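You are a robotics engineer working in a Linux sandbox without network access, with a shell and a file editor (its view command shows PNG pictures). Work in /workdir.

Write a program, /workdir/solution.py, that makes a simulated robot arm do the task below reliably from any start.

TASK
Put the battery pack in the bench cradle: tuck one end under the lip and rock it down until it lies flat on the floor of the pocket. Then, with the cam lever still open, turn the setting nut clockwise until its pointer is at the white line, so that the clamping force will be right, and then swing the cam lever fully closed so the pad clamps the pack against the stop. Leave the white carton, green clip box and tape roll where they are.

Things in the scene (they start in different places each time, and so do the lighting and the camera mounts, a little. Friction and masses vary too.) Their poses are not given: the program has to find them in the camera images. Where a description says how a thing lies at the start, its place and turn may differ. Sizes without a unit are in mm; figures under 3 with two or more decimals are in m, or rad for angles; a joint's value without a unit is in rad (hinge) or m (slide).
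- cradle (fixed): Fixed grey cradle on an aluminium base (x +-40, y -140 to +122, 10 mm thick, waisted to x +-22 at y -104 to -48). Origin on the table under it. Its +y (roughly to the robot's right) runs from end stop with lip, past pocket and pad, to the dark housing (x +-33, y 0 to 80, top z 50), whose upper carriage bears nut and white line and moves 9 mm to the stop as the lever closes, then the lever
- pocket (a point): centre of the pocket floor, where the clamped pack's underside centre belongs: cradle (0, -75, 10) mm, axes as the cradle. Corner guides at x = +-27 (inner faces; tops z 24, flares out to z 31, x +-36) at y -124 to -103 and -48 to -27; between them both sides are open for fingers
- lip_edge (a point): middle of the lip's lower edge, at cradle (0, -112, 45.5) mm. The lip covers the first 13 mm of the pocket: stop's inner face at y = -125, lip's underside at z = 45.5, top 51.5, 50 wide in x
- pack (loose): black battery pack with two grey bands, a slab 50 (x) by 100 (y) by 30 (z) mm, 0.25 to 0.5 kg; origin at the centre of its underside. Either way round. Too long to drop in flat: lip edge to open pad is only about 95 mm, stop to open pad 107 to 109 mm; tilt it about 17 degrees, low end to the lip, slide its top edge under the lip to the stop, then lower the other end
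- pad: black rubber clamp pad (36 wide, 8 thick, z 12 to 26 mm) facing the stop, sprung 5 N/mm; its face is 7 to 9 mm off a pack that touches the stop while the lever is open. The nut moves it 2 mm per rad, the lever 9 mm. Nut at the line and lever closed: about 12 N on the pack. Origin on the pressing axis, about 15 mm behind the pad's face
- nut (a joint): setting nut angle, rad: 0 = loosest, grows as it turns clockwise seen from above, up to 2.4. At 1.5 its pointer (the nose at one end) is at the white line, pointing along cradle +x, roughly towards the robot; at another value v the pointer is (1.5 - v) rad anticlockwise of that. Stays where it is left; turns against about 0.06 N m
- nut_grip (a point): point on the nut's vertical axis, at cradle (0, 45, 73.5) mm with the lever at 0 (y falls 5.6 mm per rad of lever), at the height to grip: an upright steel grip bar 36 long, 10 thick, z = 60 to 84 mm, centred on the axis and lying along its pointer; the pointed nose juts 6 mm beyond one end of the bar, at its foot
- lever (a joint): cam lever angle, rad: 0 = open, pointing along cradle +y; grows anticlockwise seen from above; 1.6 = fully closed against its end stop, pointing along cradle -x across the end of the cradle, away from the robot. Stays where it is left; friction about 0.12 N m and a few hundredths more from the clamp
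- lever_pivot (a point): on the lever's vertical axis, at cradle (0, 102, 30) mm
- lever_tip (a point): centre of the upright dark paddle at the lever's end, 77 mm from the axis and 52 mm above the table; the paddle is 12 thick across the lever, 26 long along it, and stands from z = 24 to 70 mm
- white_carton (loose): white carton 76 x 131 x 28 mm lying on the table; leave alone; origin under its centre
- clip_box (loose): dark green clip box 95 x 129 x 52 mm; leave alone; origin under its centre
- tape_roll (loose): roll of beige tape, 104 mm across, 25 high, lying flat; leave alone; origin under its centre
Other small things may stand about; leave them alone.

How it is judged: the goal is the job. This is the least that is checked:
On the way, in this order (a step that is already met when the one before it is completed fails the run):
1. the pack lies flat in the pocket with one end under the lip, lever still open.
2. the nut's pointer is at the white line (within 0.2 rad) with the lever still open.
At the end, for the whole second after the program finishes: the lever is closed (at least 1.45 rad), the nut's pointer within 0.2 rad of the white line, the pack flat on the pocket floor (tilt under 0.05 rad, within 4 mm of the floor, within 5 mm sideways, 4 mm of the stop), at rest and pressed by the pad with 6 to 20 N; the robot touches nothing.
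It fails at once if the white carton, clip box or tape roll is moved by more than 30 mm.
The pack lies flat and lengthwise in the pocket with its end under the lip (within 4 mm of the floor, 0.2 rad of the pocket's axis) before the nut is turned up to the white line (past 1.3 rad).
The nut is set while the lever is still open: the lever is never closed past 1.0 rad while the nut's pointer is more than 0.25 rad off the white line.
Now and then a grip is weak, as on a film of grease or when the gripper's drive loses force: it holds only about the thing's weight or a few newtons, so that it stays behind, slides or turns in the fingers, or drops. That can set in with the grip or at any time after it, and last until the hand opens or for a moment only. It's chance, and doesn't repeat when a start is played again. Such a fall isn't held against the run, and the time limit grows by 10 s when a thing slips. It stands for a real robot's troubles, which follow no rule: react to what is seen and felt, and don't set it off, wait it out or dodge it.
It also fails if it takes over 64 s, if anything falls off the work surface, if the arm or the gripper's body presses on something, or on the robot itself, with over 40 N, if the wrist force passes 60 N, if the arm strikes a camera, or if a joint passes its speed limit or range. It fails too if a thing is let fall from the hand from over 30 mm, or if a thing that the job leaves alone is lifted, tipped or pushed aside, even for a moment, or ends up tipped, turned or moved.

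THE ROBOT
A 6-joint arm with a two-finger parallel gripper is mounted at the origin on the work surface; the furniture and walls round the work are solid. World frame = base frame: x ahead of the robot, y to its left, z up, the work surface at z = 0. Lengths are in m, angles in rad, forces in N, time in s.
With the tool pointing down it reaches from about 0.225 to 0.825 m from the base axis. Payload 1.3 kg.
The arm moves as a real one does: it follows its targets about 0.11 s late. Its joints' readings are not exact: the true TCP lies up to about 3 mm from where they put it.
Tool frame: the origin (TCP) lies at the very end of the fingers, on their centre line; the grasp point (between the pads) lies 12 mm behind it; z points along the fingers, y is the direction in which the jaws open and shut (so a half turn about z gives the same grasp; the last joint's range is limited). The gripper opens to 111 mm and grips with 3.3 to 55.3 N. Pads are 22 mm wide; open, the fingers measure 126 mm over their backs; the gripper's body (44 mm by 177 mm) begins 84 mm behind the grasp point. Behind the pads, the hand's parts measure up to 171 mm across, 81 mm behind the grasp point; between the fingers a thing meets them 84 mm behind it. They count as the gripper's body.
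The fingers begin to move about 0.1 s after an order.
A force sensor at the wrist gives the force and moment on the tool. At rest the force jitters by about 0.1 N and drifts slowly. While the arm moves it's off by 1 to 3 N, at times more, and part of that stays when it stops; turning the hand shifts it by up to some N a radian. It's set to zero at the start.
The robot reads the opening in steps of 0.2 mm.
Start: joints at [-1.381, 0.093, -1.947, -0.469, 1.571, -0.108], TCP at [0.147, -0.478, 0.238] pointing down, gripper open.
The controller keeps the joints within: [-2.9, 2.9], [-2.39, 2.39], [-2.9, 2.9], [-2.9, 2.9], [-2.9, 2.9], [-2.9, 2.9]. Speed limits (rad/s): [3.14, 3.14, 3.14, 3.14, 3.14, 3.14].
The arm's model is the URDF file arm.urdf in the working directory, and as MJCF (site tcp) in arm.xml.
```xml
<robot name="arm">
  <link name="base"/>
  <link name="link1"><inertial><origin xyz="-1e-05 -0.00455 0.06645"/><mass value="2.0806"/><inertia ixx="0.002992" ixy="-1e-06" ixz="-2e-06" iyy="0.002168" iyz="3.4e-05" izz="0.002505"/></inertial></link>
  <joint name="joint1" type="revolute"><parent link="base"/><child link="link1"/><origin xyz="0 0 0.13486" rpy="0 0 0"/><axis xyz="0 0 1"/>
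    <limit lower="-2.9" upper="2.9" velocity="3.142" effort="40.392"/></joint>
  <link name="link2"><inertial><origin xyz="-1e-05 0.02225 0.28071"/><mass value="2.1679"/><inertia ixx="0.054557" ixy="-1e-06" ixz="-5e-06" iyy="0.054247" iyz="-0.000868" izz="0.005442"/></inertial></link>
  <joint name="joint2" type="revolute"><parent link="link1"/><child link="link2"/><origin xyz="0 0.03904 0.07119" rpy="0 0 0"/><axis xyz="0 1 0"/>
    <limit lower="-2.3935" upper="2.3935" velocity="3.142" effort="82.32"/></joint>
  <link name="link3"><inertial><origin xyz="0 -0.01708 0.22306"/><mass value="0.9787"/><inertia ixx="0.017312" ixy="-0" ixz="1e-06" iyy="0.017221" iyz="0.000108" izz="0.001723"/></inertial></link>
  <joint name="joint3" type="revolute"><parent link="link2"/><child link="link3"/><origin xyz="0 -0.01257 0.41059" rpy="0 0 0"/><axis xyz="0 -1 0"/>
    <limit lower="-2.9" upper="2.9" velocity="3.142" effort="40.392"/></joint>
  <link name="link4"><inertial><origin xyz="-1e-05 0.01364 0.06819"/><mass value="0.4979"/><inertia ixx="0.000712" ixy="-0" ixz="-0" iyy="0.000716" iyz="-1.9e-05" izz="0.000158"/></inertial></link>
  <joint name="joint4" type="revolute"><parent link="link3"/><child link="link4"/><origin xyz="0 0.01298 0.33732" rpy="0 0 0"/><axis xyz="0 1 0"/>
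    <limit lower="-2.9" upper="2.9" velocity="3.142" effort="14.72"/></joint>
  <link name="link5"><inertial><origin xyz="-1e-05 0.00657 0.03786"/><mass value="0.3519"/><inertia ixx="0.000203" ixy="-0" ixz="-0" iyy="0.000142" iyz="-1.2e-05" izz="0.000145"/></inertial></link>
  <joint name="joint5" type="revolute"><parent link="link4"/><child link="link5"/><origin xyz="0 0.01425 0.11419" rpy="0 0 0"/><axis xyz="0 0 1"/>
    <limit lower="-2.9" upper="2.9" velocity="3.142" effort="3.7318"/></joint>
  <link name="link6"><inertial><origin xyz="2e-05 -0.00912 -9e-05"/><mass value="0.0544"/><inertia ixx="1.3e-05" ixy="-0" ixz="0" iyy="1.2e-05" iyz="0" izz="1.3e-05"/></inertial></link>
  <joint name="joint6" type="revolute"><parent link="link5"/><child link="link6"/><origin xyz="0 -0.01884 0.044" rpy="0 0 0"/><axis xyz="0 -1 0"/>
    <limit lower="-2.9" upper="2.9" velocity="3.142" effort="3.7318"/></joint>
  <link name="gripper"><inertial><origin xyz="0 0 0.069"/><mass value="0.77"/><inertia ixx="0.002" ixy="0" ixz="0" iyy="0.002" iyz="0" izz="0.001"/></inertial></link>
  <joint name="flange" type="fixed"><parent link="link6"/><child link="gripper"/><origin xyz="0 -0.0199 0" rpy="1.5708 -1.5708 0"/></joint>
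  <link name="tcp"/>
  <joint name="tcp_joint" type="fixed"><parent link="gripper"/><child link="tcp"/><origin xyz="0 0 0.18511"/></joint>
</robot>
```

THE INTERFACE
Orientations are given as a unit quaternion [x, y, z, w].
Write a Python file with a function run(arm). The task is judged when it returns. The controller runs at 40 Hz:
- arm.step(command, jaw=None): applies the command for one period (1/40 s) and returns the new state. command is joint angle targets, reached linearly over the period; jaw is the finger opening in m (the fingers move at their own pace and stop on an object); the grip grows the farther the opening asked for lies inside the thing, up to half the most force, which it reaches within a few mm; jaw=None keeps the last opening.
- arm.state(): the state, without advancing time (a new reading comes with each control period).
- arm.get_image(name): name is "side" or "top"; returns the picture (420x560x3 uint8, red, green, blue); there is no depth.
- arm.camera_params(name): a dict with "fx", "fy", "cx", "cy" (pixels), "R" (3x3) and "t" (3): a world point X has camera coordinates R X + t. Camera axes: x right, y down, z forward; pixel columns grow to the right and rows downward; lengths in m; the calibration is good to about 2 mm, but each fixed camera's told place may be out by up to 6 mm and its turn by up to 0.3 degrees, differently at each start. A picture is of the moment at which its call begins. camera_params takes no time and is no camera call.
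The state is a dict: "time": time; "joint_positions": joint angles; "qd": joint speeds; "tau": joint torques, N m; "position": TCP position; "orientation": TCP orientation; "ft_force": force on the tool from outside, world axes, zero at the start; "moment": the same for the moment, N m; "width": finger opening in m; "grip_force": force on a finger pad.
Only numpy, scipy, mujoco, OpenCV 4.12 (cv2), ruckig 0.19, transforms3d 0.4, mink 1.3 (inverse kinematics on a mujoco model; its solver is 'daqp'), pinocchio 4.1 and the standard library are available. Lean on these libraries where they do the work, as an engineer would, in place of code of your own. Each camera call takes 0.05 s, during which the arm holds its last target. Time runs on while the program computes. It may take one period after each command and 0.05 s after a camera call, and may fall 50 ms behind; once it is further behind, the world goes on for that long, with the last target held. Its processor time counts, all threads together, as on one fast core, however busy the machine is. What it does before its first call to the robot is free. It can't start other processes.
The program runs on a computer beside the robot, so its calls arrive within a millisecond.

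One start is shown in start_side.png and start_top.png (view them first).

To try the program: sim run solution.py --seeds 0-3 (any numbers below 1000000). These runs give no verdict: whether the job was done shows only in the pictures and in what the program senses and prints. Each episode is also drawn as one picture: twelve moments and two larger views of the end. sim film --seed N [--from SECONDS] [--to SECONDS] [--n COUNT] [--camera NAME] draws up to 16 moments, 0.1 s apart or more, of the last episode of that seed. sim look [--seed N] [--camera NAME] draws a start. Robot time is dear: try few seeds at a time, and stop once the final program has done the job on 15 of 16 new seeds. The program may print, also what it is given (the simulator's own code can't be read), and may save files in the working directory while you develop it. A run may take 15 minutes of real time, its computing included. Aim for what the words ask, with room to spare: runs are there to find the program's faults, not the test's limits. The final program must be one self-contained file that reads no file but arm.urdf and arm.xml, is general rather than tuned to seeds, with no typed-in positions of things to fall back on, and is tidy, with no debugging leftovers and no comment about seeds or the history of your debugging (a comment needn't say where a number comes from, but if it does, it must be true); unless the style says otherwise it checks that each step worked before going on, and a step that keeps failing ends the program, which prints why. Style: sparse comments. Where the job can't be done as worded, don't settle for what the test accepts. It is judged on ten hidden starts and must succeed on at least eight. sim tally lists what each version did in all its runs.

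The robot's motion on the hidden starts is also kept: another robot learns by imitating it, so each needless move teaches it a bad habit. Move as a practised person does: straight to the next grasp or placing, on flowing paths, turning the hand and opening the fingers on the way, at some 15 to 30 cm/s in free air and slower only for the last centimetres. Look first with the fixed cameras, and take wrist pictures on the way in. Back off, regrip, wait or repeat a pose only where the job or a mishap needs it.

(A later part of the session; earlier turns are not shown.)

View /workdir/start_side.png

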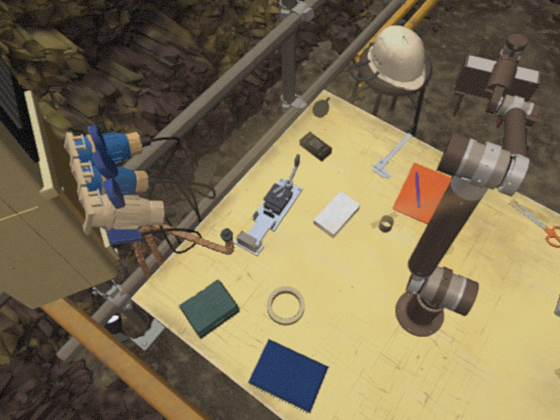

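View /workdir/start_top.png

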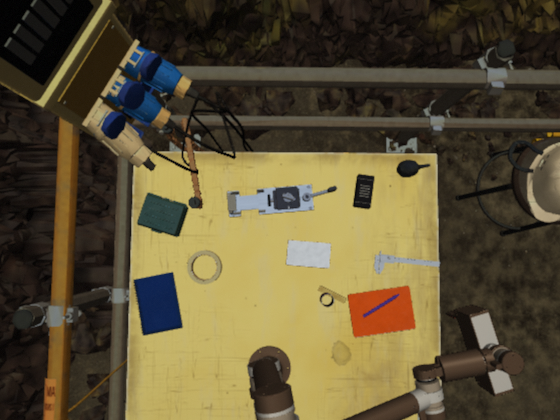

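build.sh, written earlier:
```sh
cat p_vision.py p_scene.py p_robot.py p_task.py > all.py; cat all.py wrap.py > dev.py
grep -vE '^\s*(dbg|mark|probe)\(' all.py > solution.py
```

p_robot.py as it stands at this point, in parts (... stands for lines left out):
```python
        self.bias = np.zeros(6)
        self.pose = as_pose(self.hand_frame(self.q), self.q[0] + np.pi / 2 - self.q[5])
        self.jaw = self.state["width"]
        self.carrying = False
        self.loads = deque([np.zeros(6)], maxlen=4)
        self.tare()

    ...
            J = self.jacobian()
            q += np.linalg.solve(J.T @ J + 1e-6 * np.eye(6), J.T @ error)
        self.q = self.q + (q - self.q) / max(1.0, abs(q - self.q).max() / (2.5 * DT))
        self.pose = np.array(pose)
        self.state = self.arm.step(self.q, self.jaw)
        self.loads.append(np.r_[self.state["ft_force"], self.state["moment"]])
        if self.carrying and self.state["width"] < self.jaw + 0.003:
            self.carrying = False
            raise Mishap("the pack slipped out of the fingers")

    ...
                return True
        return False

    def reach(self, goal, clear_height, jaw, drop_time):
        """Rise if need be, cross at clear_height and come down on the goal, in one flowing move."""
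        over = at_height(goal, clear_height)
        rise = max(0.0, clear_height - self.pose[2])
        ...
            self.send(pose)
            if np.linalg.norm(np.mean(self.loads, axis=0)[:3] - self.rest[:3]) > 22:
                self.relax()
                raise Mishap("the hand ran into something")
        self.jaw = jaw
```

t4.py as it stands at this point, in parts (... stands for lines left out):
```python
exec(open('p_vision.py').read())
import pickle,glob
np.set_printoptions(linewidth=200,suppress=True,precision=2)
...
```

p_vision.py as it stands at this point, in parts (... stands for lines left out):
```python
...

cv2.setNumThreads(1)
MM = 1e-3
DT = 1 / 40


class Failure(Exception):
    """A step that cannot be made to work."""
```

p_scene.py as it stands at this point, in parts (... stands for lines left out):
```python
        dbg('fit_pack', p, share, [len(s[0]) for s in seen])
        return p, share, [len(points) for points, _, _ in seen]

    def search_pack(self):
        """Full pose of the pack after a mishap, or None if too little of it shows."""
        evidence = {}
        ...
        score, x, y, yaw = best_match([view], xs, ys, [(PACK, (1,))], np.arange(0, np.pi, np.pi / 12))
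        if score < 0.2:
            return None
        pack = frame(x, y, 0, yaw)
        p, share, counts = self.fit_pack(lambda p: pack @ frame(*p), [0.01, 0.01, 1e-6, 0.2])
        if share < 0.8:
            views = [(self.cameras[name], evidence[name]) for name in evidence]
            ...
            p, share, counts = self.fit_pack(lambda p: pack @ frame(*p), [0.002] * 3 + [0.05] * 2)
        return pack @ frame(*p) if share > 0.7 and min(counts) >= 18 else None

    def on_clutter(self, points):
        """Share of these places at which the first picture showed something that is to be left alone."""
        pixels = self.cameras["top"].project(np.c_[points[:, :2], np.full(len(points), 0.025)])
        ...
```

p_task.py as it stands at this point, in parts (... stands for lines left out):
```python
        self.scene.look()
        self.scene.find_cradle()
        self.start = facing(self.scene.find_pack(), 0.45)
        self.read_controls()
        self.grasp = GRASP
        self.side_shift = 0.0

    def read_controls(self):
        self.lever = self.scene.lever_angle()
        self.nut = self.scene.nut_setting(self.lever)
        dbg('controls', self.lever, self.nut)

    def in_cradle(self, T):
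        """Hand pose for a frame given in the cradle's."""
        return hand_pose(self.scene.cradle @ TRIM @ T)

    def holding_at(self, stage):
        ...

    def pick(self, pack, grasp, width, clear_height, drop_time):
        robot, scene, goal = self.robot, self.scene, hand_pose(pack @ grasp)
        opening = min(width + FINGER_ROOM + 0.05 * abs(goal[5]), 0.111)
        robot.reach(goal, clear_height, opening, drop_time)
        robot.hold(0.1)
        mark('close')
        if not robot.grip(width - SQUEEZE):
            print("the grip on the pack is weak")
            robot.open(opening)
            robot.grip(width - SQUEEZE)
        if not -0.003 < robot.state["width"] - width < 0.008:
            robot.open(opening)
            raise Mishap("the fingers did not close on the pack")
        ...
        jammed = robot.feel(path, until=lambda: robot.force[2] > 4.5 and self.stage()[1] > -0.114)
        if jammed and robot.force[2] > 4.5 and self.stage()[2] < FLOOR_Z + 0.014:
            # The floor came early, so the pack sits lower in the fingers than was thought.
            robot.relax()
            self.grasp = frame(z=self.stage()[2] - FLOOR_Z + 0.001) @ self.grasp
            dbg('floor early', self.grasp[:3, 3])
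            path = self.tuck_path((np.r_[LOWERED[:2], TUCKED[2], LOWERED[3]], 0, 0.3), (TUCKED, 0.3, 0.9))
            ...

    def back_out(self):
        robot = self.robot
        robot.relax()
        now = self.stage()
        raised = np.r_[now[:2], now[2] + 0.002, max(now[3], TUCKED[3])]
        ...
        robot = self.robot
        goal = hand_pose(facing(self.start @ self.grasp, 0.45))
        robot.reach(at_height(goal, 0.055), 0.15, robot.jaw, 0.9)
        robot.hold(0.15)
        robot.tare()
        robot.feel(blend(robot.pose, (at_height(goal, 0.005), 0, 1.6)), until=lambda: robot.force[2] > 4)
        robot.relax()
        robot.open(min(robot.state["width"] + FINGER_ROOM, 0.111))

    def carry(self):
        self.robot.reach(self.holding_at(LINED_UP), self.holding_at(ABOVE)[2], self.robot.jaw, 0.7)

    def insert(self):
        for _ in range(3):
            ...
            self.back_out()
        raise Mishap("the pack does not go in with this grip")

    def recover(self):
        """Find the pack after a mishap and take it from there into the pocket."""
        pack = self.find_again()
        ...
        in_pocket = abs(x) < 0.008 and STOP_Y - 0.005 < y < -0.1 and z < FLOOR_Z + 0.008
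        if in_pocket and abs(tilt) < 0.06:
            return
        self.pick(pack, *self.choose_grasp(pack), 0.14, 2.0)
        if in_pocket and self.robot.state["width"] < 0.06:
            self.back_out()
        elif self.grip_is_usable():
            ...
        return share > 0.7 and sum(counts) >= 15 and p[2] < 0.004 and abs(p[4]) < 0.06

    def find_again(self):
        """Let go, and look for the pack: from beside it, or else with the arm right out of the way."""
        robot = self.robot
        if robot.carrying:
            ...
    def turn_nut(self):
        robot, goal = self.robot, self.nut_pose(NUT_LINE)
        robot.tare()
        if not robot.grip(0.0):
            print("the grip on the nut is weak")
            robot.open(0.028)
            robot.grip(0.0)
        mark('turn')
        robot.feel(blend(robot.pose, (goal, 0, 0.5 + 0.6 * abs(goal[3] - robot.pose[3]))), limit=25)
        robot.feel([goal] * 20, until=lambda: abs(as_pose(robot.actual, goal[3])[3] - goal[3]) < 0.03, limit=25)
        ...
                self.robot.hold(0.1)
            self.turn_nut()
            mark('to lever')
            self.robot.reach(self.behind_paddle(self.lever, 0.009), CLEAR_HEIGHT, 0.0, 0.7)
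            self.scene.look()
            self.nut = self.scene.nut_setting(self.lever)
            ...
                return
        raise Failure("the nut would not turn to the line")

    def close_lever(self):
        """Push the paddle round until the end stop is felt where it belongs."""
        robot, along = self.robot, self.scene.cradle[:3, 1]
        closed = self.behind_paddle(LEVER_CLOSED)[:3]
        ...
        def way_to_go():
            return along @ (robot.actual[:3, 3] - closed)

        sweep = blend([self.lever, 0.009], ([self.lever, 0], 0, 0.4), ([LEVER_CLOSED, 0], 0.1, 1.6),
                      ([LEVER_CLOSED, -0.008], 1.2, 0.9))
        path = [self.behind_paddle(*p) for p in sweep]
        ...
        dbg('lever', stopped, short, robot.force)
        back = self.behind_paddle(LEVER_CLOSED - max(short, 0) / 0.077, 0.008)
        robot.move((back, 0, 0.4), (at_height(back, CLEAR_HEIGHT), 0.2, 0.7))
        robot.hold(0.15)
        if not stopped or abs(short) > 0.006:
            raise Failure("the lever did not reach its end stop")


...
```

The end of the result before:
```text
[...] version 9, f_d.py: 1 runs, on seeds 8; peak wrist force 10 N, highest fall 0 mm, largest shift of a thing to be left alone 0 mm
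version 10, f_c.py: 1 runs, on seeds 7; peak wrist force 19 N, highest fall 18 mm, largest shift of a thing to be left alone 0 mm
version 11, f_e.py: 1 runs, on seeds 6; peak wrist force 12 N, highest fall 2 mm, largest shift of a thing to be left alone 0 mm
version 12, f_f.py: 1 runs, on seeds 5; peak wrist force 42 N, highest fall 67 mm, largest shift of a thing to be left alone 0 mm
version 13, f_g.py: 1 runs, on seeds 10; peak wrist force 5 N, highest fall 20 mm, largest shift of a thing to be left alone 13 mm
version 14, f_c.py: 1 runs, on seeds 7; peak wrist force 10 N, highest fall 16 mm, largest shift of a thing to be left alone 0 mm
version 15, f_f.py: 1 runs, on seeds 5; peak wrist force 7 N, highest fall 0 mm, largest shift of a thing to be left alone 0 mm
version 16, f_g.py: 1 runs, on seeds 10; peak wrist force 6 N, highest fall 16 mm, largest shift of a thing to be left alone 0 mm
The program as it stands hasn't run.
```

```bash
cd /workdir; python - <<'E'
s=open('p_robot.py').read()
s=s.replace("        self.carrying = False\n        self.loads","        self.stride = np.zeros(6)\n        self.carrying = False\n        self.loads")
s=s.replace("        self.pose = np.array(pose)\n","        self.stride, self.pose = pose - self.pose, np.array(pose)\n")
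a=s.index("    def open(");b=s.index("    def reach(")
s=s[:a]+'''    def halt(self):
        """Stop at once if going down, else coast to rest."""
        stride = self.stride
        if stride[2] < 0:
            self.relax()
        else:
            for share in np.linspace(1, 0, 9)[1:]:
                self.send(self.pose + share * stride)

    @property
    def firm(self):
        return self.state["grip_force"] > 24

    def open(self, width):
        self.carrying, self.jaw = False, min(width, MAX_OPENING)
        for _ in range(round(0.8 / DT)):
            self.send(self.pose)
            if self.state["width"] > self.jaw - 0.008:
                return

    def close(self, width):
        self.jaw = width
        for _ in range(round(0.6 / DT)):
            self.send(self.pose)
            if self.firm:
                return

    def regrip(self):
        print("the grip is weak: gripping again")
        jaw, carrying = self.jaw, self.carrying
        self.open(self.state["width"] + 0.017)
        self.close(jaw)
        self.carrying = carrying

    def grip(self, width):
        self.close(width)
        if not self.firm:
            self.regrip()

'''+s[b:]
s=s.replace('''jaw, drop_time):
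        """Rise if need be, cross at clear_height and come down on the goal, in one flowing move."""''','''jaw, drop_time, until=lambda: False):
        """Rise if need be, cross at clear_height and come down on the goal, in one flowing move.

        The fingers go to the opening jaw on the way. True if until() cut the move short.
        """''')
s=s.replace('''                raise Mishap("the hand ran into something")
        self.jaw = jaw
''','''                raise Mishap("the hand ran into something")
            if until():
                return True
        self.jaw = jaw
        return False
''')
open('p_robot.py','w').write(s)
s=open('p_vision.py').read().replace("DT = 1 / 40\n","DT = 1 / 40\nMAX_OPENING = 0.111\n");open('p_vision.py','w').write(s)

s=open('p_scene.py').read()
a=s.index("        pack = frame(x, y, 0, yaw)\n");b=s.index("    def on_clutter")
s=s[:a]+'''        pack = self.pack_on_table(frame(x, y, 0, yaw), 18)
        if pack is not None:
            return pack
        views = [(self.cameras[name], evidence[name]) for name in evidence]
        _, pose = max((fit_region(views, [x, y, 0.035, yaw, 0, roll], [0.008, 0.008, 0.02, 0.15, 0.3, 0.4])
                       for roll in (0, np.pi / 2)), key=lambda result: result[0])
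        centre = frame(*pose)
        pack = centre @ frame(roll=np.pi * (centre[2, 2] < 0)) @ frame(z=-0.015)
        p, share, counts = self.fit_pack(lambda p: pack @ frame(*p), [0.002] * 3 + [0.05] * 2)
        return pack @ frame(*p) if share > 0.7 and min(counts) >= 18 else None

'''+s[b:]
s=s.replace('''    def search_pack(self):''','''    def pack_on_table(self, guess, least_points):
        """The pack's pose if it is seen lying flat on the table near the guess, else None."""
        p, share, counts = self.fit_pack(lambda p: guess @ frame(p[0], p[1], 0, p[2]), [0.01, 0.01, 0.2])
        pack = guess @ frame(p[0], p[1], 0, p[2])
        x, y, _ = (np.linalg.inv(self.cradle) @ pack)[:3, 3]
        on_cradle = abs(x) < 0.055 and -0.15 < y < 0.13
        fits = share > 0.8 and sum(counts) >= 35 and min(counts) >= least_points
        return pack if fits and not on_cradle else None

    def search_pack(self):''')
open('p_scene.py','w').write(s)

s=open('p_task.py').read()
s=s.replace('''        self.read_controls()
        self.grasp = GRASP
        self.side_shift = 0.0

    def read_controls(self):
''','').replace('''        dbg('controls', self.lever, self.nut)
''','''        dbg('controls', self.lever, self.nut)
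        self.lever_from = self.lever
        self.grasp = GRASP
        self.side_shift = 0.0
''')
s=s.replace("0.05 * abs(goal[5]), 0.111)","0.05 * abs(goal[5]), MAX_OPENING)").replace('robot.open(min(robot.state["width"] + FINGER_ROOM, 0.111))','robot.open(robot.state["width"] + FINGER_ROOM)')
s=s.replace('''        if not robot.grip(width - SQUEEZE):
            print("the grip on the pack is weak")
            robot.open(opening)
            robot.grip(width - SQUEEZE)
''','''        robot.grip(width - SQUEEZE)
''').replace('''        if not robot.grip(0.0):
            print("the grip on the nut is weak")
            robot.open(0.028)
            robot.grip(0.0)
''','''        robot.grip(0.0)
''')
s=s.replace('''        self.robot.reach(self.holding_at(LINED_UP), self.holding_at(ABOVE)[2], self.robot.jaw, 0.7)
''','''        robot, low = self.robot, self.robot.pose.copy()
        route = self.holding_at(LINED_UP), self.holding_at(ABOVE)[2], robot.jaw, 0.7
        if robot.reach(*route, until=lambda: not robot.firm and robot.pose[2] < low[2] + 0.008):
            robot.move((low, 0, 0.15))
            robot.regrip()
            robot.reach(*route)
''')
s=s.replace('''        self.pick(pack, *self.choose_grasp(pack), 0.14, 2.0)
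''','''        clear_height, drop_time = (self.robot.pose[2], 0.95) if self.is_over(pack) else (0.14, 2.0)
        self.pick(pack, *self.choose_grasp(pack), clear_height, drop_time)
''')
s=s.replace('''    def recover(self):''','''    def is_over(self, pack):
        return np.linalg.norm(self.robot.pose[:2] - pack[:2, 3]) < 0.04

    def recover(self):''')
s=s.replace('''            robot.relax()
        aside''','''            robot.halt()
        if self.is_over(self.start):
            robot.move((at_height(robot.pose, max(robot.pose[2], 0.085)), 0, 0.6))
            self.scene.look()
            pack = self.scene.pack_on_table(self.start, 0)
            if pack is not None:
                return pack
        # A falling pack may have knocked the lever back.
        self.lever_from = 0.0
        aside''').replace('''"""Let go, and look for the pack: from beside it, or else with the arm right out of the way."""''','''"""Let go, and look for the pack, moving the arm no farther out of the way than it takes."""''')
s=s.replace("self.behind_paddle(self.lever, 0.009)","self.behind_paddle(self.lever_from, 0.009)")
s=s.replace('''    def close_lever(self):
        """Push the paddle round until the end stop is felt where it belongs."""''','''    def push_lever(self, start):
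        """Push the paddle round and lift off. True if the end stop was felt where it belongs."""''')
s=s.replace("blend([self.lever, 0.009], ([self.lever, 0], 0, 0.4)","blend([start, 0.009], ([start, 0], 0, 0.4)")
s=s.replace('''        robot.hold(0.15)
        if not stopped or abs(short) > 0.006:
            raise Failure("the lever did not reach its end stop")
''','''        return stopped and abs(short) < 0.006

    def close_lever(self):
        if not self.push_lever(self.lever_from):
            print("the lever is not closed yet")
            self.robot.reach(self.behind_paddle(0.0, 0.009), CLEAR_HEIGHT, 0.0, 0.7)
            if not self.push_lever(0.0):
                raise Failure("the lever would not reach its end stop")
        self.scene.look()
        if not self.pack_is_seated():
            raise Failure("the clamped pack is not lying flat")
''')
open('p_task.py','w').write(s)
E
sh build.sh; sim run dev.py --seeds 100-107 | grep -vE "controls|grasp \[|turned|drawn"
```

```bash
cd /workdir; sed -n '/^class Scene/,/^# ---.* motion/p' solution.py | head -120; sed -n '/^# ---.* task/,$p' solution.py
```

```text
seed 100: ran (17.76 s, 0.06 s of it while the program computed)
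  peaks (forces smoothed over 0.04 s; joint_speed as a share of its limit): {'wrist_N': 6.68, 'joint_speed': 0.47}
  printed:
    5.53 fit_pack [-0.0002 -0.0013  0.0007  0.0041] 1.0 [29, 7]
    7.33 tucked [-0.0004 -0.1251  0.0118  0.2451] [0.2222 0.0028 0.0088] [0. 0. 0.]
    8.51 flat [-0.0005 -0.125   0.0101  0.003 ] [-0.8301 -1.0498  3.1182] [0. 0. 0.]
    10.53 fit_pack [-0.0005 -0.0001 -0.0013 -0.0029 -0.0131] 1.0 [26, 36]
    13.68 nut 1.45
    15.46 lever True 0.0004 [-3.9894 -5.0895  0.2677]
    16.46 fit_pack [-0.0005  0.0001 -0.0013 -0.0036 -0.0166] 0.8462 [26, 29]
    done: pack seated, nut at the line, lever closed
    log/72388.pkl
seed 101: ran (18.2 s, 0.07 s of it while the program computed)
  peaks (forces smoothed over 0.04 s; joint_speed as a share of its limit): {'wrist_N': 6.44, 'joint_speed': 0.54}
  printed:
    5.70 fit_pack [-0.0002 -0.0006  0.0008 -0.0169] 1.0 [28, 12]
    7.50 tucked [-0.0003 -0.125   0.0118  0.2444] [-0.2409  0.5461 -0.0756] [0. 0. 0.]
    8.75 flat [-0.0007 -0.1251  0.0098  0.0024] [-0.9086 -0.9444  2.7762] [0. 0. 0.]
    10.70 fit_pack [-0.0009  0.0006 -0.0014 -0.0041 -0.0069] 1.0 [26, 37]
    14.00 nut 1.45
    15.90 lever True 0.0006 [-2.7441 -5.7489  0.2548]
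    16.90 fit_pack [-0.0009  0.0002 -0.0012 -0.0039 -0.0068] 0.8438 [26, 28]
    done: pack seated, nut at the line, lever closed
    log/74304.pkl
seed 102: ran (18.08 s, 0.08 s of it while the program computed)
  peaks (forces smoothed over 0.04 s; joint_speed as a share of its limit): {'wrist_N': 6.5, 'joint_speed': 0.48}
  printed:
    5.73 fit_pack [-0.0003 -0.0008  0.0007  0.0086] 1.0 [29, 12]
    7.53 tucked [-0.0006 -0.1239  0.0118  0.2462] [ 0.038  -0.0516 -0.2759] [0. 0. 0.]
    8.73 flat [-0.0003 -0.125   0.0096  0.0034] [-1.3669 -1.2119  3.4238] [0. 0. 0.]
    10.71 fit_pack [-0.0003 -0.0005 -0.0013 -0.0003 -0.0019] 1.0 [26, 32]
    13.91 nut 1.45
    15.78 lever True 0.0002 [-2.8505 -5.3761  0.416 ]
    16.78 fit_pack [-0.0003 -0.0001 -0.0013 -0.0006 -0.0007] 0.8438 [26, 28]
    done: pack seated, nut at the line, lever closed
    log/8921.pkl
seed 103: ran (19.01 s, 0.08 s of it while the program computed)
  peaks (forces smoothed over 0.04 s; joint_speed as a share of its limit): {'wrist_N': 9.1, 'joint_speed': 0.57}
  printed:
    6.08 fit_pack [-0.0001  0.0022 -0.002   0.0256] 1.0 [30, 6]
    the pack has shifted in the fingers
    7.18 floor early [ 0.     -0.0016  0.0197]
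    8.38 tucked [ 0.0008 -0.125   0.0123  0.2523] [-0.1744 -0.5984 -0.0581] [-0.0001 -0.      0.0005]
    9.58 flat [ 0.0004 -0.1248  0.0104  0.0024] [-1.027  -1.6002  2.9632] [-0.0001 -0.      0.0005]
    11.51 fit_pack [-0.0003  0.0012 -0.0005  0.0068  0.0113] 1.0 [26, 39]
    14.96 nut 1.5
    16.71 lever True 0.0008 [ 0.6075 -6.0331  0.9338]
    17.71 fit_pack [-0.0003 -0.0007 -0.0003  0.0064  0.0131] 0.8281 [25, 28]
    done: pack seated, nut at the line, lever closed
    log/48045.pkl
seed 104: ran (18.02 s, 0.07 s of it while the program computed)
  peaks (forces smoothed over 0.04 s; joint_speed as a share of its limit): {'wrist_N': 6.48, 'joint_speed': 0.56}
  printed:
    5.60 fit_pack [-0.0002 -0.0003  0.0005  0.0109] 1.0 [29, 16]
    7.40 tucked [-0.0005 -0.1251  0.0118  0.2449] [-0.2284  0.0331 -0.1564] [0. 0. 0.]
    8.65 flat [-0.0008 -0.1253  0.0097  0.0017] [-0.9908 -0.8132  3.1817] [0. 0. 0.]
    10.60 fit_pack [-0.0008 -0.0003 -0.0016 -0.0025 -0.0057] 1.0 [28, 39]
    13.93 nut 1.55
    15.72 lever True 0.0001 [-3.2149 -5.3563  0.1946]
    16.73 fit_pack [-0.0008 -0.0002 -0.0015 -0.0027 -0.0026] 1.0 [28, 28]
    done: pack seated, nut at the line, lever closed
    log/61913.pkl
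seed 105: ran (18.08 s, 0.11 s of it while the program computed)
  peaks (forces smoothed over 0.04 s; joint_speed as a share of its limit): {'wrist_N': 6.36, 'joint_speed': 0.5}
  printed:
    5.78 fit_pack [-0.0001 -0.0003  0.0004 -0.0082] 1.0 [29, 15]
    7.58 tucked [-0.0003 -0.1251  0.0118  0.2433] [-0.2202 -0.0805 -0.0385] [0. 0. 0.]
    8.81 flat [-0.0007 -0.1251  0.0102  0.0017] [-1.2847 -2.326   2.8083] [-0. -0.  0.]
    10.76 fit_pack [-0.0008  0.0009 -0.0012  0.0054  0.005 ] 1.0 [28, 31]
    14.01 nut 1.45
    15.78 lever True 0.0009 [-2.9086 -5.5226  0.4092]
    16.78 fit_pack [-0.0007  0.0004 -0.0008  0.0058  0.0008] 0.8462 [28, 27]
    done: pack seated, nut at the line, lever closed
    log/85846.pkl
seed 106: ran (18.72 s, 0.1 s of it while the program computed)
  peaks (forces smoothed over 0.04 s; joint_speed as a share of its limit): {'wrist_N': 7.9, 'joint_speed': 0.56}
  printed:
    6.12 fit_pack [-0.0001 -0.0011  0.0011 -0.0093] 1.0 [29, 11]
    7.92 tucked [-0.0001 -0.1246  0.0118  0.2449] [-0.1345  0.3422 -0.1553] [0. 0. 0.]
    9.18 flat [-0.0008 -0.1249  0.0099  0.0021] [-0.8436 -1.3428  2.6558] [0. 0. 0.]
    11.10 fit_pack [-0.0013  0.0013 -0.0008 -0.0046 -0.0093] 1.0 [26, 38]
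    14.62 nut 1.55
    16.43 lever True 0.0005 [-2.4684 -5.6114  0.3428]
    17.43 fit_pack [-0.0012  0.0005 -0.0004 -0.0069 -0.0101] 0.8308 [26, 28]
    done: pack seated, nut at the line, lever closed
    log/96235.pkl
seed 107: ran (18.24 s, 0.07 s of it while the program computed)
  peaks (forces smoothed over 0.04 s; joint_speed as a share of its limit): {'wrist_N': 11.12, 'joint_speed': 0.56}
  printed:
    5.82 fit_pack [-0.0003 -0.0013  0.0013 -0.0133] 1.0 [28, 9]
    7.62 tucked [ 0.0019 -0.1247  0.0095  0.2431] [ 2.1333 -0.5045  0.0512] [0. 0. 0.]
    8.89 flat [ 0.0001 -0.125   0.0095  0.0017] [-2.1209 -0.392   7.7368] [0. 0. 0.]
    10.82 fit_pack [-0.0011 -0.0005  0.0002 -0.001  -0.0006] 1.0 [20, 29]
    14.29 nut 1.5
    15.94 lever True -0.0004 [ 4.7714 -6.1391 -3.1651]
    16.94 fit_pack [-0.0011 -0.0004  0.0002 -0.0021 -0.0058] 1.0 [21, 29]
    done: pack seated, nut at the line, lever closed
    log/46617.pkl
8 run
```

```text
class Scene:
    """What the two fixed cameras tell.

    Outlines of the robot's foot and hand, the cradle and the pack go into one least-squares
    problem, which also solves for the errors in the cameras' mounts and the joint readings,
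    and for how far each kind of edge seems shifted by bright parts bleeding into dark ones.
    """

    CRADLE, PACK, JOINTS = slice(12, 15), slice(15, 18), slice(18, 24)
    SPREAD = np.array(([0.003] * 3 + [0.002] * 3) * 2 + [10.0] * 6 + [0.0015] * 3 + [0.003] * 3 + [0.5] * 8)
    BLEED = {key: 24 + i for i, key in enumerate(product(("foot", "hand", "cradle", "pack"), ("top", "side")))}

    def __init__(self, arm, robot):
        self.arm, self.robot = arm, robot
        self.cameras = {name: Camera(arm.camera_params(name)) for name in ("top", "side")}
        self.x = np.zeros(len(self.SPREAD))
        self.sightings = []
        self.images, self.joints, self.background = {}, {}, {}
        self.clutter = None

    def look(self):
        for name in ("side", "top"):
            self.joints[name] = self.arm.state()["joint_positions"]
            self.images[name] = self.arm.get_image(name)

    def placed(self, block):
        x, y, yaw = self.x[block]
        return frame(x, y, 0.0, yaw)

    @property
    def cradle(self):
        return self.placed(self.CRADLE)

    def hand(self, name):
        return self.robot.hand_frame(self.joints[name])

    def arm_parts(self, name):
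        return self.robot.links(self.joints[name])

    def hand_parts(self, name):
        x = self.robot.state["width"] / 2 / MM
        fingers = [box(x, x + 14, -13, 13, 0, 96), box(-x - 14, -x, -13, 13, 0, 96)]
        return [apply(self.hand(name), part) for part in [HAND_BODY, *fingers]]

    def cradle_parts(self):
        return [apply(self.cradle, part) for part in CRADLE_TOP]

    def sight(self, kind, name, T, parts, channel, hidden_by, reaches):
        view = (self.cameras[name], channel, hidden_by, self.x[self.BLEED[kind, name]])
        _, share, [seen] = fit_outline([view], lambda p: frame(p[0], p[1]) @ T @ frame(yaw=p[2]),
                                       [0, 0, 0], [0.02, 0.02, 0.2], parts, reaches)
        if share > 0.5 and len(seen[0]) >= 15:
            self.sightings.append((kind, name, self.joints[name], *seen))
            return True
        return False

    def sight_hand(self, reaches=(3, 2)):
        for name, image in self.images.items():
            self.sight("hand", name, self.hand(name), [HAND_PLATE],
                       -whiteness(image), self.arm_parts(name), reaches)
        self.solve()

    def solve(self):
        free = np.ones(len(self.x))
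        free[self.CRADLE] = free[self.PACK] = 0
        for scale in (5.0, 0.5):
            normal, rhs = np.diag(self.SPREAD ** -2), -free * self.x / self.SPREAD ** 2
            for kind, name, joints, points, normals, pixels in self.sightings:
                camera, k = self.cameras[name], 6 * (name == "side")
                block = {"cradle": self.CRADLE, "pack": self.PACK}.get(kind)
                T = self.placed(block) if block else np.eye(4)
                if kind == "hand":
                    T = self.robot.hand_frame(joints)
                world = apply(T, points)
                slope = camera.slope(world, normals)
                turn = np.cross(world - T[:3, 3], slope)
                J = np.zeros((len(world), len(self.x)))
                J[:, k:k + 6] = np.c_[-slope, np.cross(world - camera.place, slope)]
                if block:
                    J[:, block] = np.c_[slope[:, :2], turn[:, 2]]
                elif kind == "hand":
                    J[:, self.JOINTS] = np.c_[slope, turn] @ self.robot.jacobian()
                bleed = self.BLEED[kind, name]
                J[:, bleed] = 1
                miss = ((pixels - camera.project(world)) * normals).sum(1) - self.x[bleed]
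                noise = 0.2 if name == "top" else 0.35
                w = 12 / len(miss) / noise ** 2 / (1 + (miss / scale) ** 2)
                normal += J.T @ (J * w[:, None])
                rhs += J.T @ (w * miss)
            self.x += np.linalg.solve(normal, rhs)
            self.cameras["top"].correct(self.x[:6])
            self.cameras["side"].correct(self.x[6:12])
            self.robot.correct(self.x[self.JOINTS])

    def find_cradle(self):
        for name, image in self.images.items():
            self.sight("foot", name, np.eye(4), [ROBOT_FOOT], yellowness(image), self.arm_parts(name), (6, 3, 2))
        self.solve()
        self.sight_hand((7, 3, 2))
        view, xs, ys = table_view(self.cameras["top"], self.images["top"], 0.01, 0.006)
        layers = [(box(-52, 52, -150, 130, 0, 0), (1, 0, 0)),
                  *((part, (0, 1, 0)) for part in CRADLE_BASE), (HOUSING, (0, 0, 1))]
        score, *self.x[self.CRADLE] = best_match(table_classes(view), xs, ys, layers,
                                                 np.pi + np.arange(-0.56, 0.6, 0.07))
        found = [self.sight("cradle", name, self.cradle, CRADLE_BASE, yellowness(image),
                            self.cradle_parts(), (5, 3, 2, 2)) for name, image in self.images.items()]
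        if score < 0.65 or not any(found):
            raise Failure("the cradle is not in the pictures")
        self.solve()

    def find_pack(self):
        view, xs, ys = table_view(self.cameras["top"], self.images["top"], 0.03, 0.004)
        dark = table_classes(view)[2]
        layers = [(box(-35, 35, -60, 60, 0, 0), (-1,)), (box(-23, 23, -48, 48, 0, 0), (1,))]
        score, *self.x[self.PACK] = best_match([dark], xs, ys, layers, np.arange(0, np.pi, np.pi / 20))
        found = [self.sight("pack", name, self.placed(self.PACK), [PACK], brightness(image),
                            self.cradle_parts(), (4, 3, 2)) for name, image in self.images.items()]
        if score < 0.6 or not any(found):
            raise Failure("the pack is not in the pictures")
        self.solve()
# -------------------------------------------------------------------- task

STOP_Y, FLOOR_Z = -0.125, 0.010
NUT_LINE, LEVER_CLOSED = 1.5, 1.6
CLEAR_HEIGHT = 0.105
FINGER_ROOM, SQUEEZE = 0.017, 0.007
PACK_OPENING = 0.05 + FINGER_ROOM
# Touching the guides showed the fingertips to be 1 mm farther out than the cameras put them.
TRIM = frame(x=0.001)
# The hand leans back on the pack, so that it stands nearly upright while the pack is tilted.
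GRASP = frame(z=0.011, tilt=np.radians(-12))
SEAT = frame(0, STOP_Y + 0.05, FLOOR_Z)

# Stages of the tuck, for the pack's low end: x, y of its top edge, z of its bottom edge, tilt.
ABOVE = np.array([0, -0.1075, 0.100, np.radians(20)])
LINED_UP = np.array([0, -0.1075, 0.052, np.radians(20)])
LOWERED = np.array([0, -0.1075, FLOOR_Z + 0.0035, np.radians(20)])
TUCKED = np.array([0, STOP_Y - 0.002, FLOOR_Z + 0.0018, np.radians(14)])
FLAT = np.array([0, STOP_Y - 0.001, FLOOR_Z + 0.001, 0])
PRESSED = np.array([0, STOP_Y, FLOOR_Z - 0.005, 0])


def facing(T, lowest_yaw):
    """T, or T turned half round: the one whose yaw is within half a turn above lowest_yaw."""
    return T if (as_pose(T, 0)[3] - lowest_yaw) % (2 * np.pi) < np.pi else T @ frame(yaw=np.pi)


def hand_pose(T):
    """Pose with the yaw unwound to suit the last joint's range."""
    return as_pose(T, 2.2)


class Job:
    def __init__(self, arm):
        self.robot = Robot(arm)
        self.scene = Scene(arm, self.robot)
        self.home = self.robot.pose.copy()
        self.scene.look()
        self.scene.find_cradle()
        self.start = facing(self.scene.find_pack(), 0.45)
        self.lever = self.scene.lever_angle()
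        self.nut = self.scene.nut_setting(self.lever)
        self.lever_from = self.lever
        self.grasp = GRASP
        self.side_shift = 0.0

    def in_cradle(self, T):
        """Hand pose for a frame given in the cradle's."""
        return hand_pose(self.scene.cradle @ TRIM @ T)

    def holding_at(self, stage):
        """Hand pose that puts the held pack at a stage of the tuck."""
        x, y, z, tilt = stage
        low_edge = frame(x + self.side_shift, y + 0.03 * np.sin(tilt), z, 0, tilt)
        return self.in_cradle(low_edge @ frame(y=0.05) @ self.grasp)

    def stage_of(self, pack):
        T = np.linalg.inv(self.scene.cradle @ TRIM) @ pack
        bottom, top = apply(T, np.array([[0, -0.05, 0], [0, -0.05, 0.03]]))
        return np.array([bottom[0] - self.side_shift, top[1], bottom[2], np.arcsin(T[2, 1])])

    def stage(self):
        return self.stage_of(self.robot.actual @ np.linalg.inv(self.grasp))

    def tuck_path(self, *legs):
        start = self.stage_of(frame(*self.robot.pose) @ np.linalg.inv(self.grasp))
        stages = blend(start, *legs)
        # What the stages leave out of the present pose (yaw, roll) is faded away.
        rest = blend(self.robot.pose - self.holding_at(start), (np.zeros(6), 0, (len(stages) - 0.5) * DT))
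        return [self.holding_at(stage) + extra for stage, extra in zip(stages, rest)]

    def choose_grasp(self, pack):
        """A grasp, and the width gripped, for a pack that lies anyhow.

        The hand stays nearly upright and the fingers keep clear of the cradle and of other
        things; if there is no room at the pack's sides, it is taken by its ends.
        """
        obstacles = [*CRADLE_BASE, *CRADLE_TOP, apply(frame(y=0.045), disc(19, 58, 84)),
                     apply(frame(y=0.102, yaw=self.lever), PADDLE)]
        tilt = as_pose(pack, 0)[4]
        lean = np.clip(tilt + as_pose(GRASP, 0)[4], -0.21, 0.1) - tilt
        by_ends = np.linalg.inv(pack) @ facing(pack @ frame(yaw=np.pi / 2), 0.45)
        options = [(frame(0, y * MM, z * MM, 0, lean), 0.05) for y in range(-14, 9, 2) for z in (11, 14, 17)]
        options += [(frame(x * MM, 0, 0.011) @ by_ends, 0.1) for x in (-8, 0, 8)]

        def cost(option):
            grasp, width = option
            across = [side * (width / 2 + out) for side in (-1, 1) for out in (0.003, 0.01, 0.017)]
            fingers = apply(pack @ grasp, np.array(list(product(across, (-0.011, 0, 0.011), (0, 0.01, 0.025)))))
            points = apply(np.linalg.inv(self.scene.cradle), fingers)
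            depth = max(np.minimum(points - part.min(0), part.max(0) - points).min(1).max() for part in obstacles)
            return (20 * max(depth + 0.003, 0) + 2 * self.scene.on_clutter(fingers)
                    + np.abs(grasp - GRASP)[:3, 3].sum() + 2 * width)

        return min(options, key=cost)

    def pick(self, pack, grasp, width, clear_height, drop_time):
        robot, scene, goal = self.robot, self.scene, hand_pose(pack @ grasp)
        opening = min(width + FINGER_ROOM + 0.05 * abs(goal[5]), MAX_OPENING)
        robot.reach(goal, clear_height, opening, drop_time)
        robot.hold(0.1)
        robot.grip(width - SQUEEZE)
        if not -0.003 < robot.state["width"] - width < 0.008:
            robot.open(opening)
            raise Mishap("the fingers did not close on the pack")
        scene.look()
        before = scene.placed(Scene.PACK)
        scene.sight_hand()
        pack = scene.placed(Scene.PACK) @ np.linalg.inv(before) @ pack
        # Closing has centred the pack and squared it to the jaws.
        _, y, z, _, tilt, _ = as_pose(np.linalg.inv(pack @ grasp) @ robot.actual, 0)
        self.grasp = grasp @ frame(0, y, z, 0, tilt)
        self.side_shift = 0.0
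        robot.carrying = True

    def grip_is_usable(self):
        _, y, z, _, tilt, _ = as_pose(self.grasp, 0) - as_pose(GRASP, 0)
        return self.robot.state["width"] < 0.0515 and -0.016 < y < 0.011 and z < 0.012 and -0.25 < tilt < 0.13

    def check_grip(self):
        """Look at the held pack and allow for any slip. False if it has to be gripped anew."""
        scene = self.scene
        self.robot.hold(0.1)
        scene.look()
        scene.sight_hand()
        hand, held = scene.hand("side"), np.linalg.inv(self.grasp)
        p, share, counts = scene.fit_pack(lambda p: hand @ frame(*p[:3], 0, p[3]) @ held, [0.001, 0.006, 0.006, 0.1])
        if share < 0.6 or sum(counts) < 15:
            return False
        if abs(p[1]) > 0.0035 or p[2] < -0.002 or p[2] > 0.0035 or abs(p[3]) > 0.06:
            print("the pack has shifted in the fingers")
            self.grasp = np.linalg.inv(frame(0, p[1], p[2], 0, p[3]) @ held)
        return self.grip_is_usable()

    def tuck(self):
        """Lower the low end, slide it under the lip and rock the pack flat. False if it jams."""
        robot = self.robot
        robot.tare()
        path = self.tuck_path((LOWERED, 0, 1.1), (TUCKED, 0.85, 0.95))
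        jammed = robot.feel(path, until=lambda: robot.force[2] > 4.5 and self.stage()[1] > -0.114)
        if jammed and robot.force[2] > 4.5 and self.stage()[2] < FLOOR_Z + 0.014:
            # The floor came early, so the pack sits lower in the fingers than was thought.
            robot.relax()
            self.grasp = frame(z=self.stage()[2] - FLOOR_Z + 0.001) @ self.grasp
            path = self.tuck_path((np.r_[LOWERED[:2], TUCKED[2], LOWERED[3]], 0, 0.3), (TUCKED, 0.3, 0.9))
            jammed = robot.feel(path, limit=18)
        if not jammed:
            robot.feel([path[-1]] * 16, until=lambda: self.stage()[1] < STOP_Y + 0.003)
        if jammed or self.stage()[1] > STOP_Y + 0.0045:
            # A corner caught on a guide twists the hand, which tells on which side it is.
            twist = robot.moment @ robot.actual[:3, 2]
            if abs(twist) > 0.05:
                self.side_shift -= 0.0015 * np.sign(twist)
            return False
        robot.feel(map(self.holding_at, blend(TUCKED, (FLAT, 0, 1.0), (PRESSED, 0.8, 0.9))),
                   until=lambda: self.stage()[3] < 0.015 and robot.force[2] > 2.5)
        return self.stage()[3] < 0.04 and self.stage()[2] < FLOOR_Z + 0.006

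    def back_out(self):
        robot = self.robot
        robot.relax()
        now = self.stage()
        raised = np.r_[now[:2], now[2] + 0.002, max(now[3], TUCKED[3])]
        clear = np.r_[now[0], LOWERED[1], max(now[2] + 0.003, LOWERED[2]), LOWERED[3]]
        for pose in self.tuck_path((raised, 0, 0.6), (clear, 0.35, 0.7), (LINED_UP, 0.9, 0.7)):
            robot.send(pose)

    def put_down(self):
        """Set the pack down where it was found, to grip it anew."""
        robot = self.robot
        goal = hand_pose(facing(self.start @ self.grasp, 0.45))
        robot.reach(at_height(goal, 0.055), 0.15, robot.jaw, 0.9)
        robot.hold(0.15)
        robot.tare()
        robot.feel(blend(robot.pose, (at_height(goal, 0.005), 0, 1.6)), until=lambda: robot.force[2] > 4)
        robot.relax()
        robot.open(robot.state["width"] + FINGER_ROOM)

    def carry(self):
        robot, low = self.robot, self.robot.pose.copy()
        route = self.holding_at(LINED_UP), self.holding_at(ABOVE)[2], robot.jaw, 0.7
        if robot.reach(*route, until=lambda: not robot.firm and robot.pose[2] < low[2] + 0.008):
            robot.move((low, 0, 0.15))
            robot.regrip()
            robot.reach(*route)

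    def insert(self):
        for _ in range(3):
            if not self.check_grip():
                break
            if self.tuck():
                self.robot.open(PACK_OPENING)
                return
            print("the pack jammed on the way in")
            self.back_out()
        raise Mishap("the pack does not go in with this grip")

    def is_over(self, pack):
        return np.linalg.norm(self.robot.pose[:2] - pack[:2, 3]) < 0.04

    def recover(self):
        """Find the pack after a mishap and take it from there into the pocket."""
        pack = self.find_again()
        x, y, z, tilt = self.stage_of(pack)
        in_pocket = abs(x) < 0.008 and STOP_Y - 0.005 < y < -0.1 and z < FLOOR_Z + 0.008
        if in_pocket and abs(tilt) < 0.06:
            return
        clear_height, drop_time = (self.robot.pose[2], 0.95) if self.is_over(pack) else (0.14, 2.0)
        self.pick(pack, *self.choose_grasp(pack), clear_height, drop_time)
        if in_pocket and self.robot.state["width"] < 0.06:
            self.back_out()
        elif self.grip_is_usable():
            self.carry()
        if not self.grip_is_usable():
            raise Mishap("the pack has to be set down and gripped anew")
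        self.insert()

    def pack_is_seated(self):
        seat = self.scene.cradle @ SEAT
        p, share, counts = self.scene.fit_pack(lambda p: seat @ frame(*p), [0.002, 0.004, 0.004, 0.03, 0.08])
        return share > 0.7 and sum(counts) >= 15 and p[2] < 0.004 and abs(p[4]) < 0.06

    def find_again(self):
        """Let go, and look for the pack, moving the arm no farther out of the way than it takes."""
        robot = self.robot
        if robot.carrying:
            self.put_down()
        else:
            robot.jaw = max(robot.jaw, PACK_OPENING)
            robot.halt()
        if self.is_over(self.start):
            robot.move((at_height(robot.pose, max(robot.pose[2], 0.085)), 0, 0.6))
            self.scene.look()
            pack = self.scene.pack_on_table(self.start, 0)
            if pack is not None:
                return pack
        # A falling pack may have knocked the lever back.
        self.lever_from = 0.0
        aside = at_height(as_pose(frame(yaw=-0.4) @ frame(*robot.pose[:4]), robot.pose[3]), 0.15)
        for pose in (aside, self.home):
            robot.reach(pose, max(pose[2], 0.15), robot.jaw, 0.4)
            robot.hold(0.1)
            self.scene.look()
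            pack = self.scene.search_pack()
            if pack is not None:
                if pack[2, 2] < 0.7:
                    raise Failure("the pack has fallen on its side")
                return facing(pack, np.arctan2(pack[1, 3], pack[0, 3]) + 1.0)
        raise Failure("the pack cannot be found again")

    def load_pack(self):
        """Ends with the pack seen to be seated and the open fingers round the nut's bar."""
        for attempt in range(5):
            try:
                if attempt:
                    self.recover()
                else:
                    self.pick(self.start, GRASP, 0.05, 0.085, 0.95)
                    self.carry()
                    self.insert()
                self.reach_nut()
                self.scene.look()
                if self.pack_is_seated():
                    return
                print("the pack is not lying flat in the pocket")
            except Mishap as mishap:
                print(mishap)
        raise Failure("the pack would not go into the pocket")

    def nut_pose(self, setting):
        return self.in_cradle(frame(0, 0.045 - 0.0056 * self.lever, 0.065, NUT_LINE - setting - np.pi / 2))

    def reach_nut(self):
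        self.robot.reach(self.nut_pose(self.nut), CLEAR_HEIGHT, 0.032, 0.7)

    def turn_nut(self):
        robot, goal = self.robot, self.nut_pose(NUT_LINE)
        robot.tare()
        robot.grip(0.0)
        robot.feel(blend(robot.pose, (goal, 0, 0.5 + 0.6 * abs(goal[3] - robot.pose[3]))), limit=25)
        robot.feel([goal] * 20, until=lambda: abs(as_pose(robot.actual, goal[3])[3] - goal[3]) < 0.03, limit=25)
        robot.open(0.028)

    def behind_paddle(self, angle, gap=0.0):
        """Hand pose at which the shut fingers are about to push the paddle at this lever angle."""
        offset = 0.006 + 0.011 * abs(np.cos(angle)) + 0.0075 * abs(np.sin(angle)) + gap
        x, y, z = apply(frame(y=0.102, yaw=angle), np.array([offset, 0.077, 0.05]))
        return self.in_cradle(frame(x, y, z, -np.pi / 2))

    def set_nut(self):
        """Ends with the pointer seen at the line and the shut fingers behind the lever's paddle."""
        for attempt in range(4):
            if attempt:
                print("the nut's pointer is not at the line yet")
                self.reach_nut()
                self.robot.hold(0.1)
            self.turn_nut()
            self.robot.reach(self.behind_paddle(self.lever_from, 0.009), CLEAR_HEIGHT, 0.0, 0.7)
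            self.scene.look()
            self.nut = self.scene.nut_setting(self.lever)
            if abs(self.nut - NUT_LINE) < 0.12:
                return
        raise Failure("the nut would not turn to the line")

    def push_lever(self, start):
        """Push the paddle round and lift off. True if the end stop was felt where it belongs."""
        robot, along = self.robot, self.scene.cradle[:3, 1]
        closed = self.behind_paddle(LEVER_CLOSED)[:3]
        robot.tare()

        def way_to_go():
            return along @ (robot.actual[:3, 3] - closed)

        sweep = blend([start, 0.009], ([start, 0], 0, 0.4), ([LEVER_CLOSED, 0], 0.1, 1.6),
                      ([LEVER_CLOSED, -0.008], 1.2, 0.9))
        path = [self.behind_paddle(*p) for p in sweep]
        stopped = robot.feel(path + [path[-1]] * 20, limit=18,
                             until=lambda: way_to_go() < 0.004 and robot.force @ along > 5.5)
        short = way_to_go()
        back = self.behind_paddle(LEVER_CLOSED - max(short, 0) / 0.077, 0.008)
        robot.move((back, 0, 0.4), (at_height(back, CLEAR_HEIGHT), 0.2, 0.7))
        return stopped and abs(short) < 0.006

    def close_lever(self):
        if not self.push_lever(self.lever_from):
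            print("the lever is not closed yet")
            self.robot.reach(self.behind_paddle(0.0, 0.009), CLEAR_HEIGHT, 0.0, 0.7)
            if not self.push_lever(0.0):
                raise Failure("the lever would not reach its end stop")
        self.scene.look()
        if not self.pack_is_seated():
            raise Failure("the clamped pack is not lying flat")


def run(arm):
    try:
        job = Job(arm)
        job.load_pack()
        job.set_nut()
        job.close_lever()
        print("done: pack seated, nut at the line, lever closed")
    except (Failure, Mishap) as reason:
        print("stopped:", reason)
```

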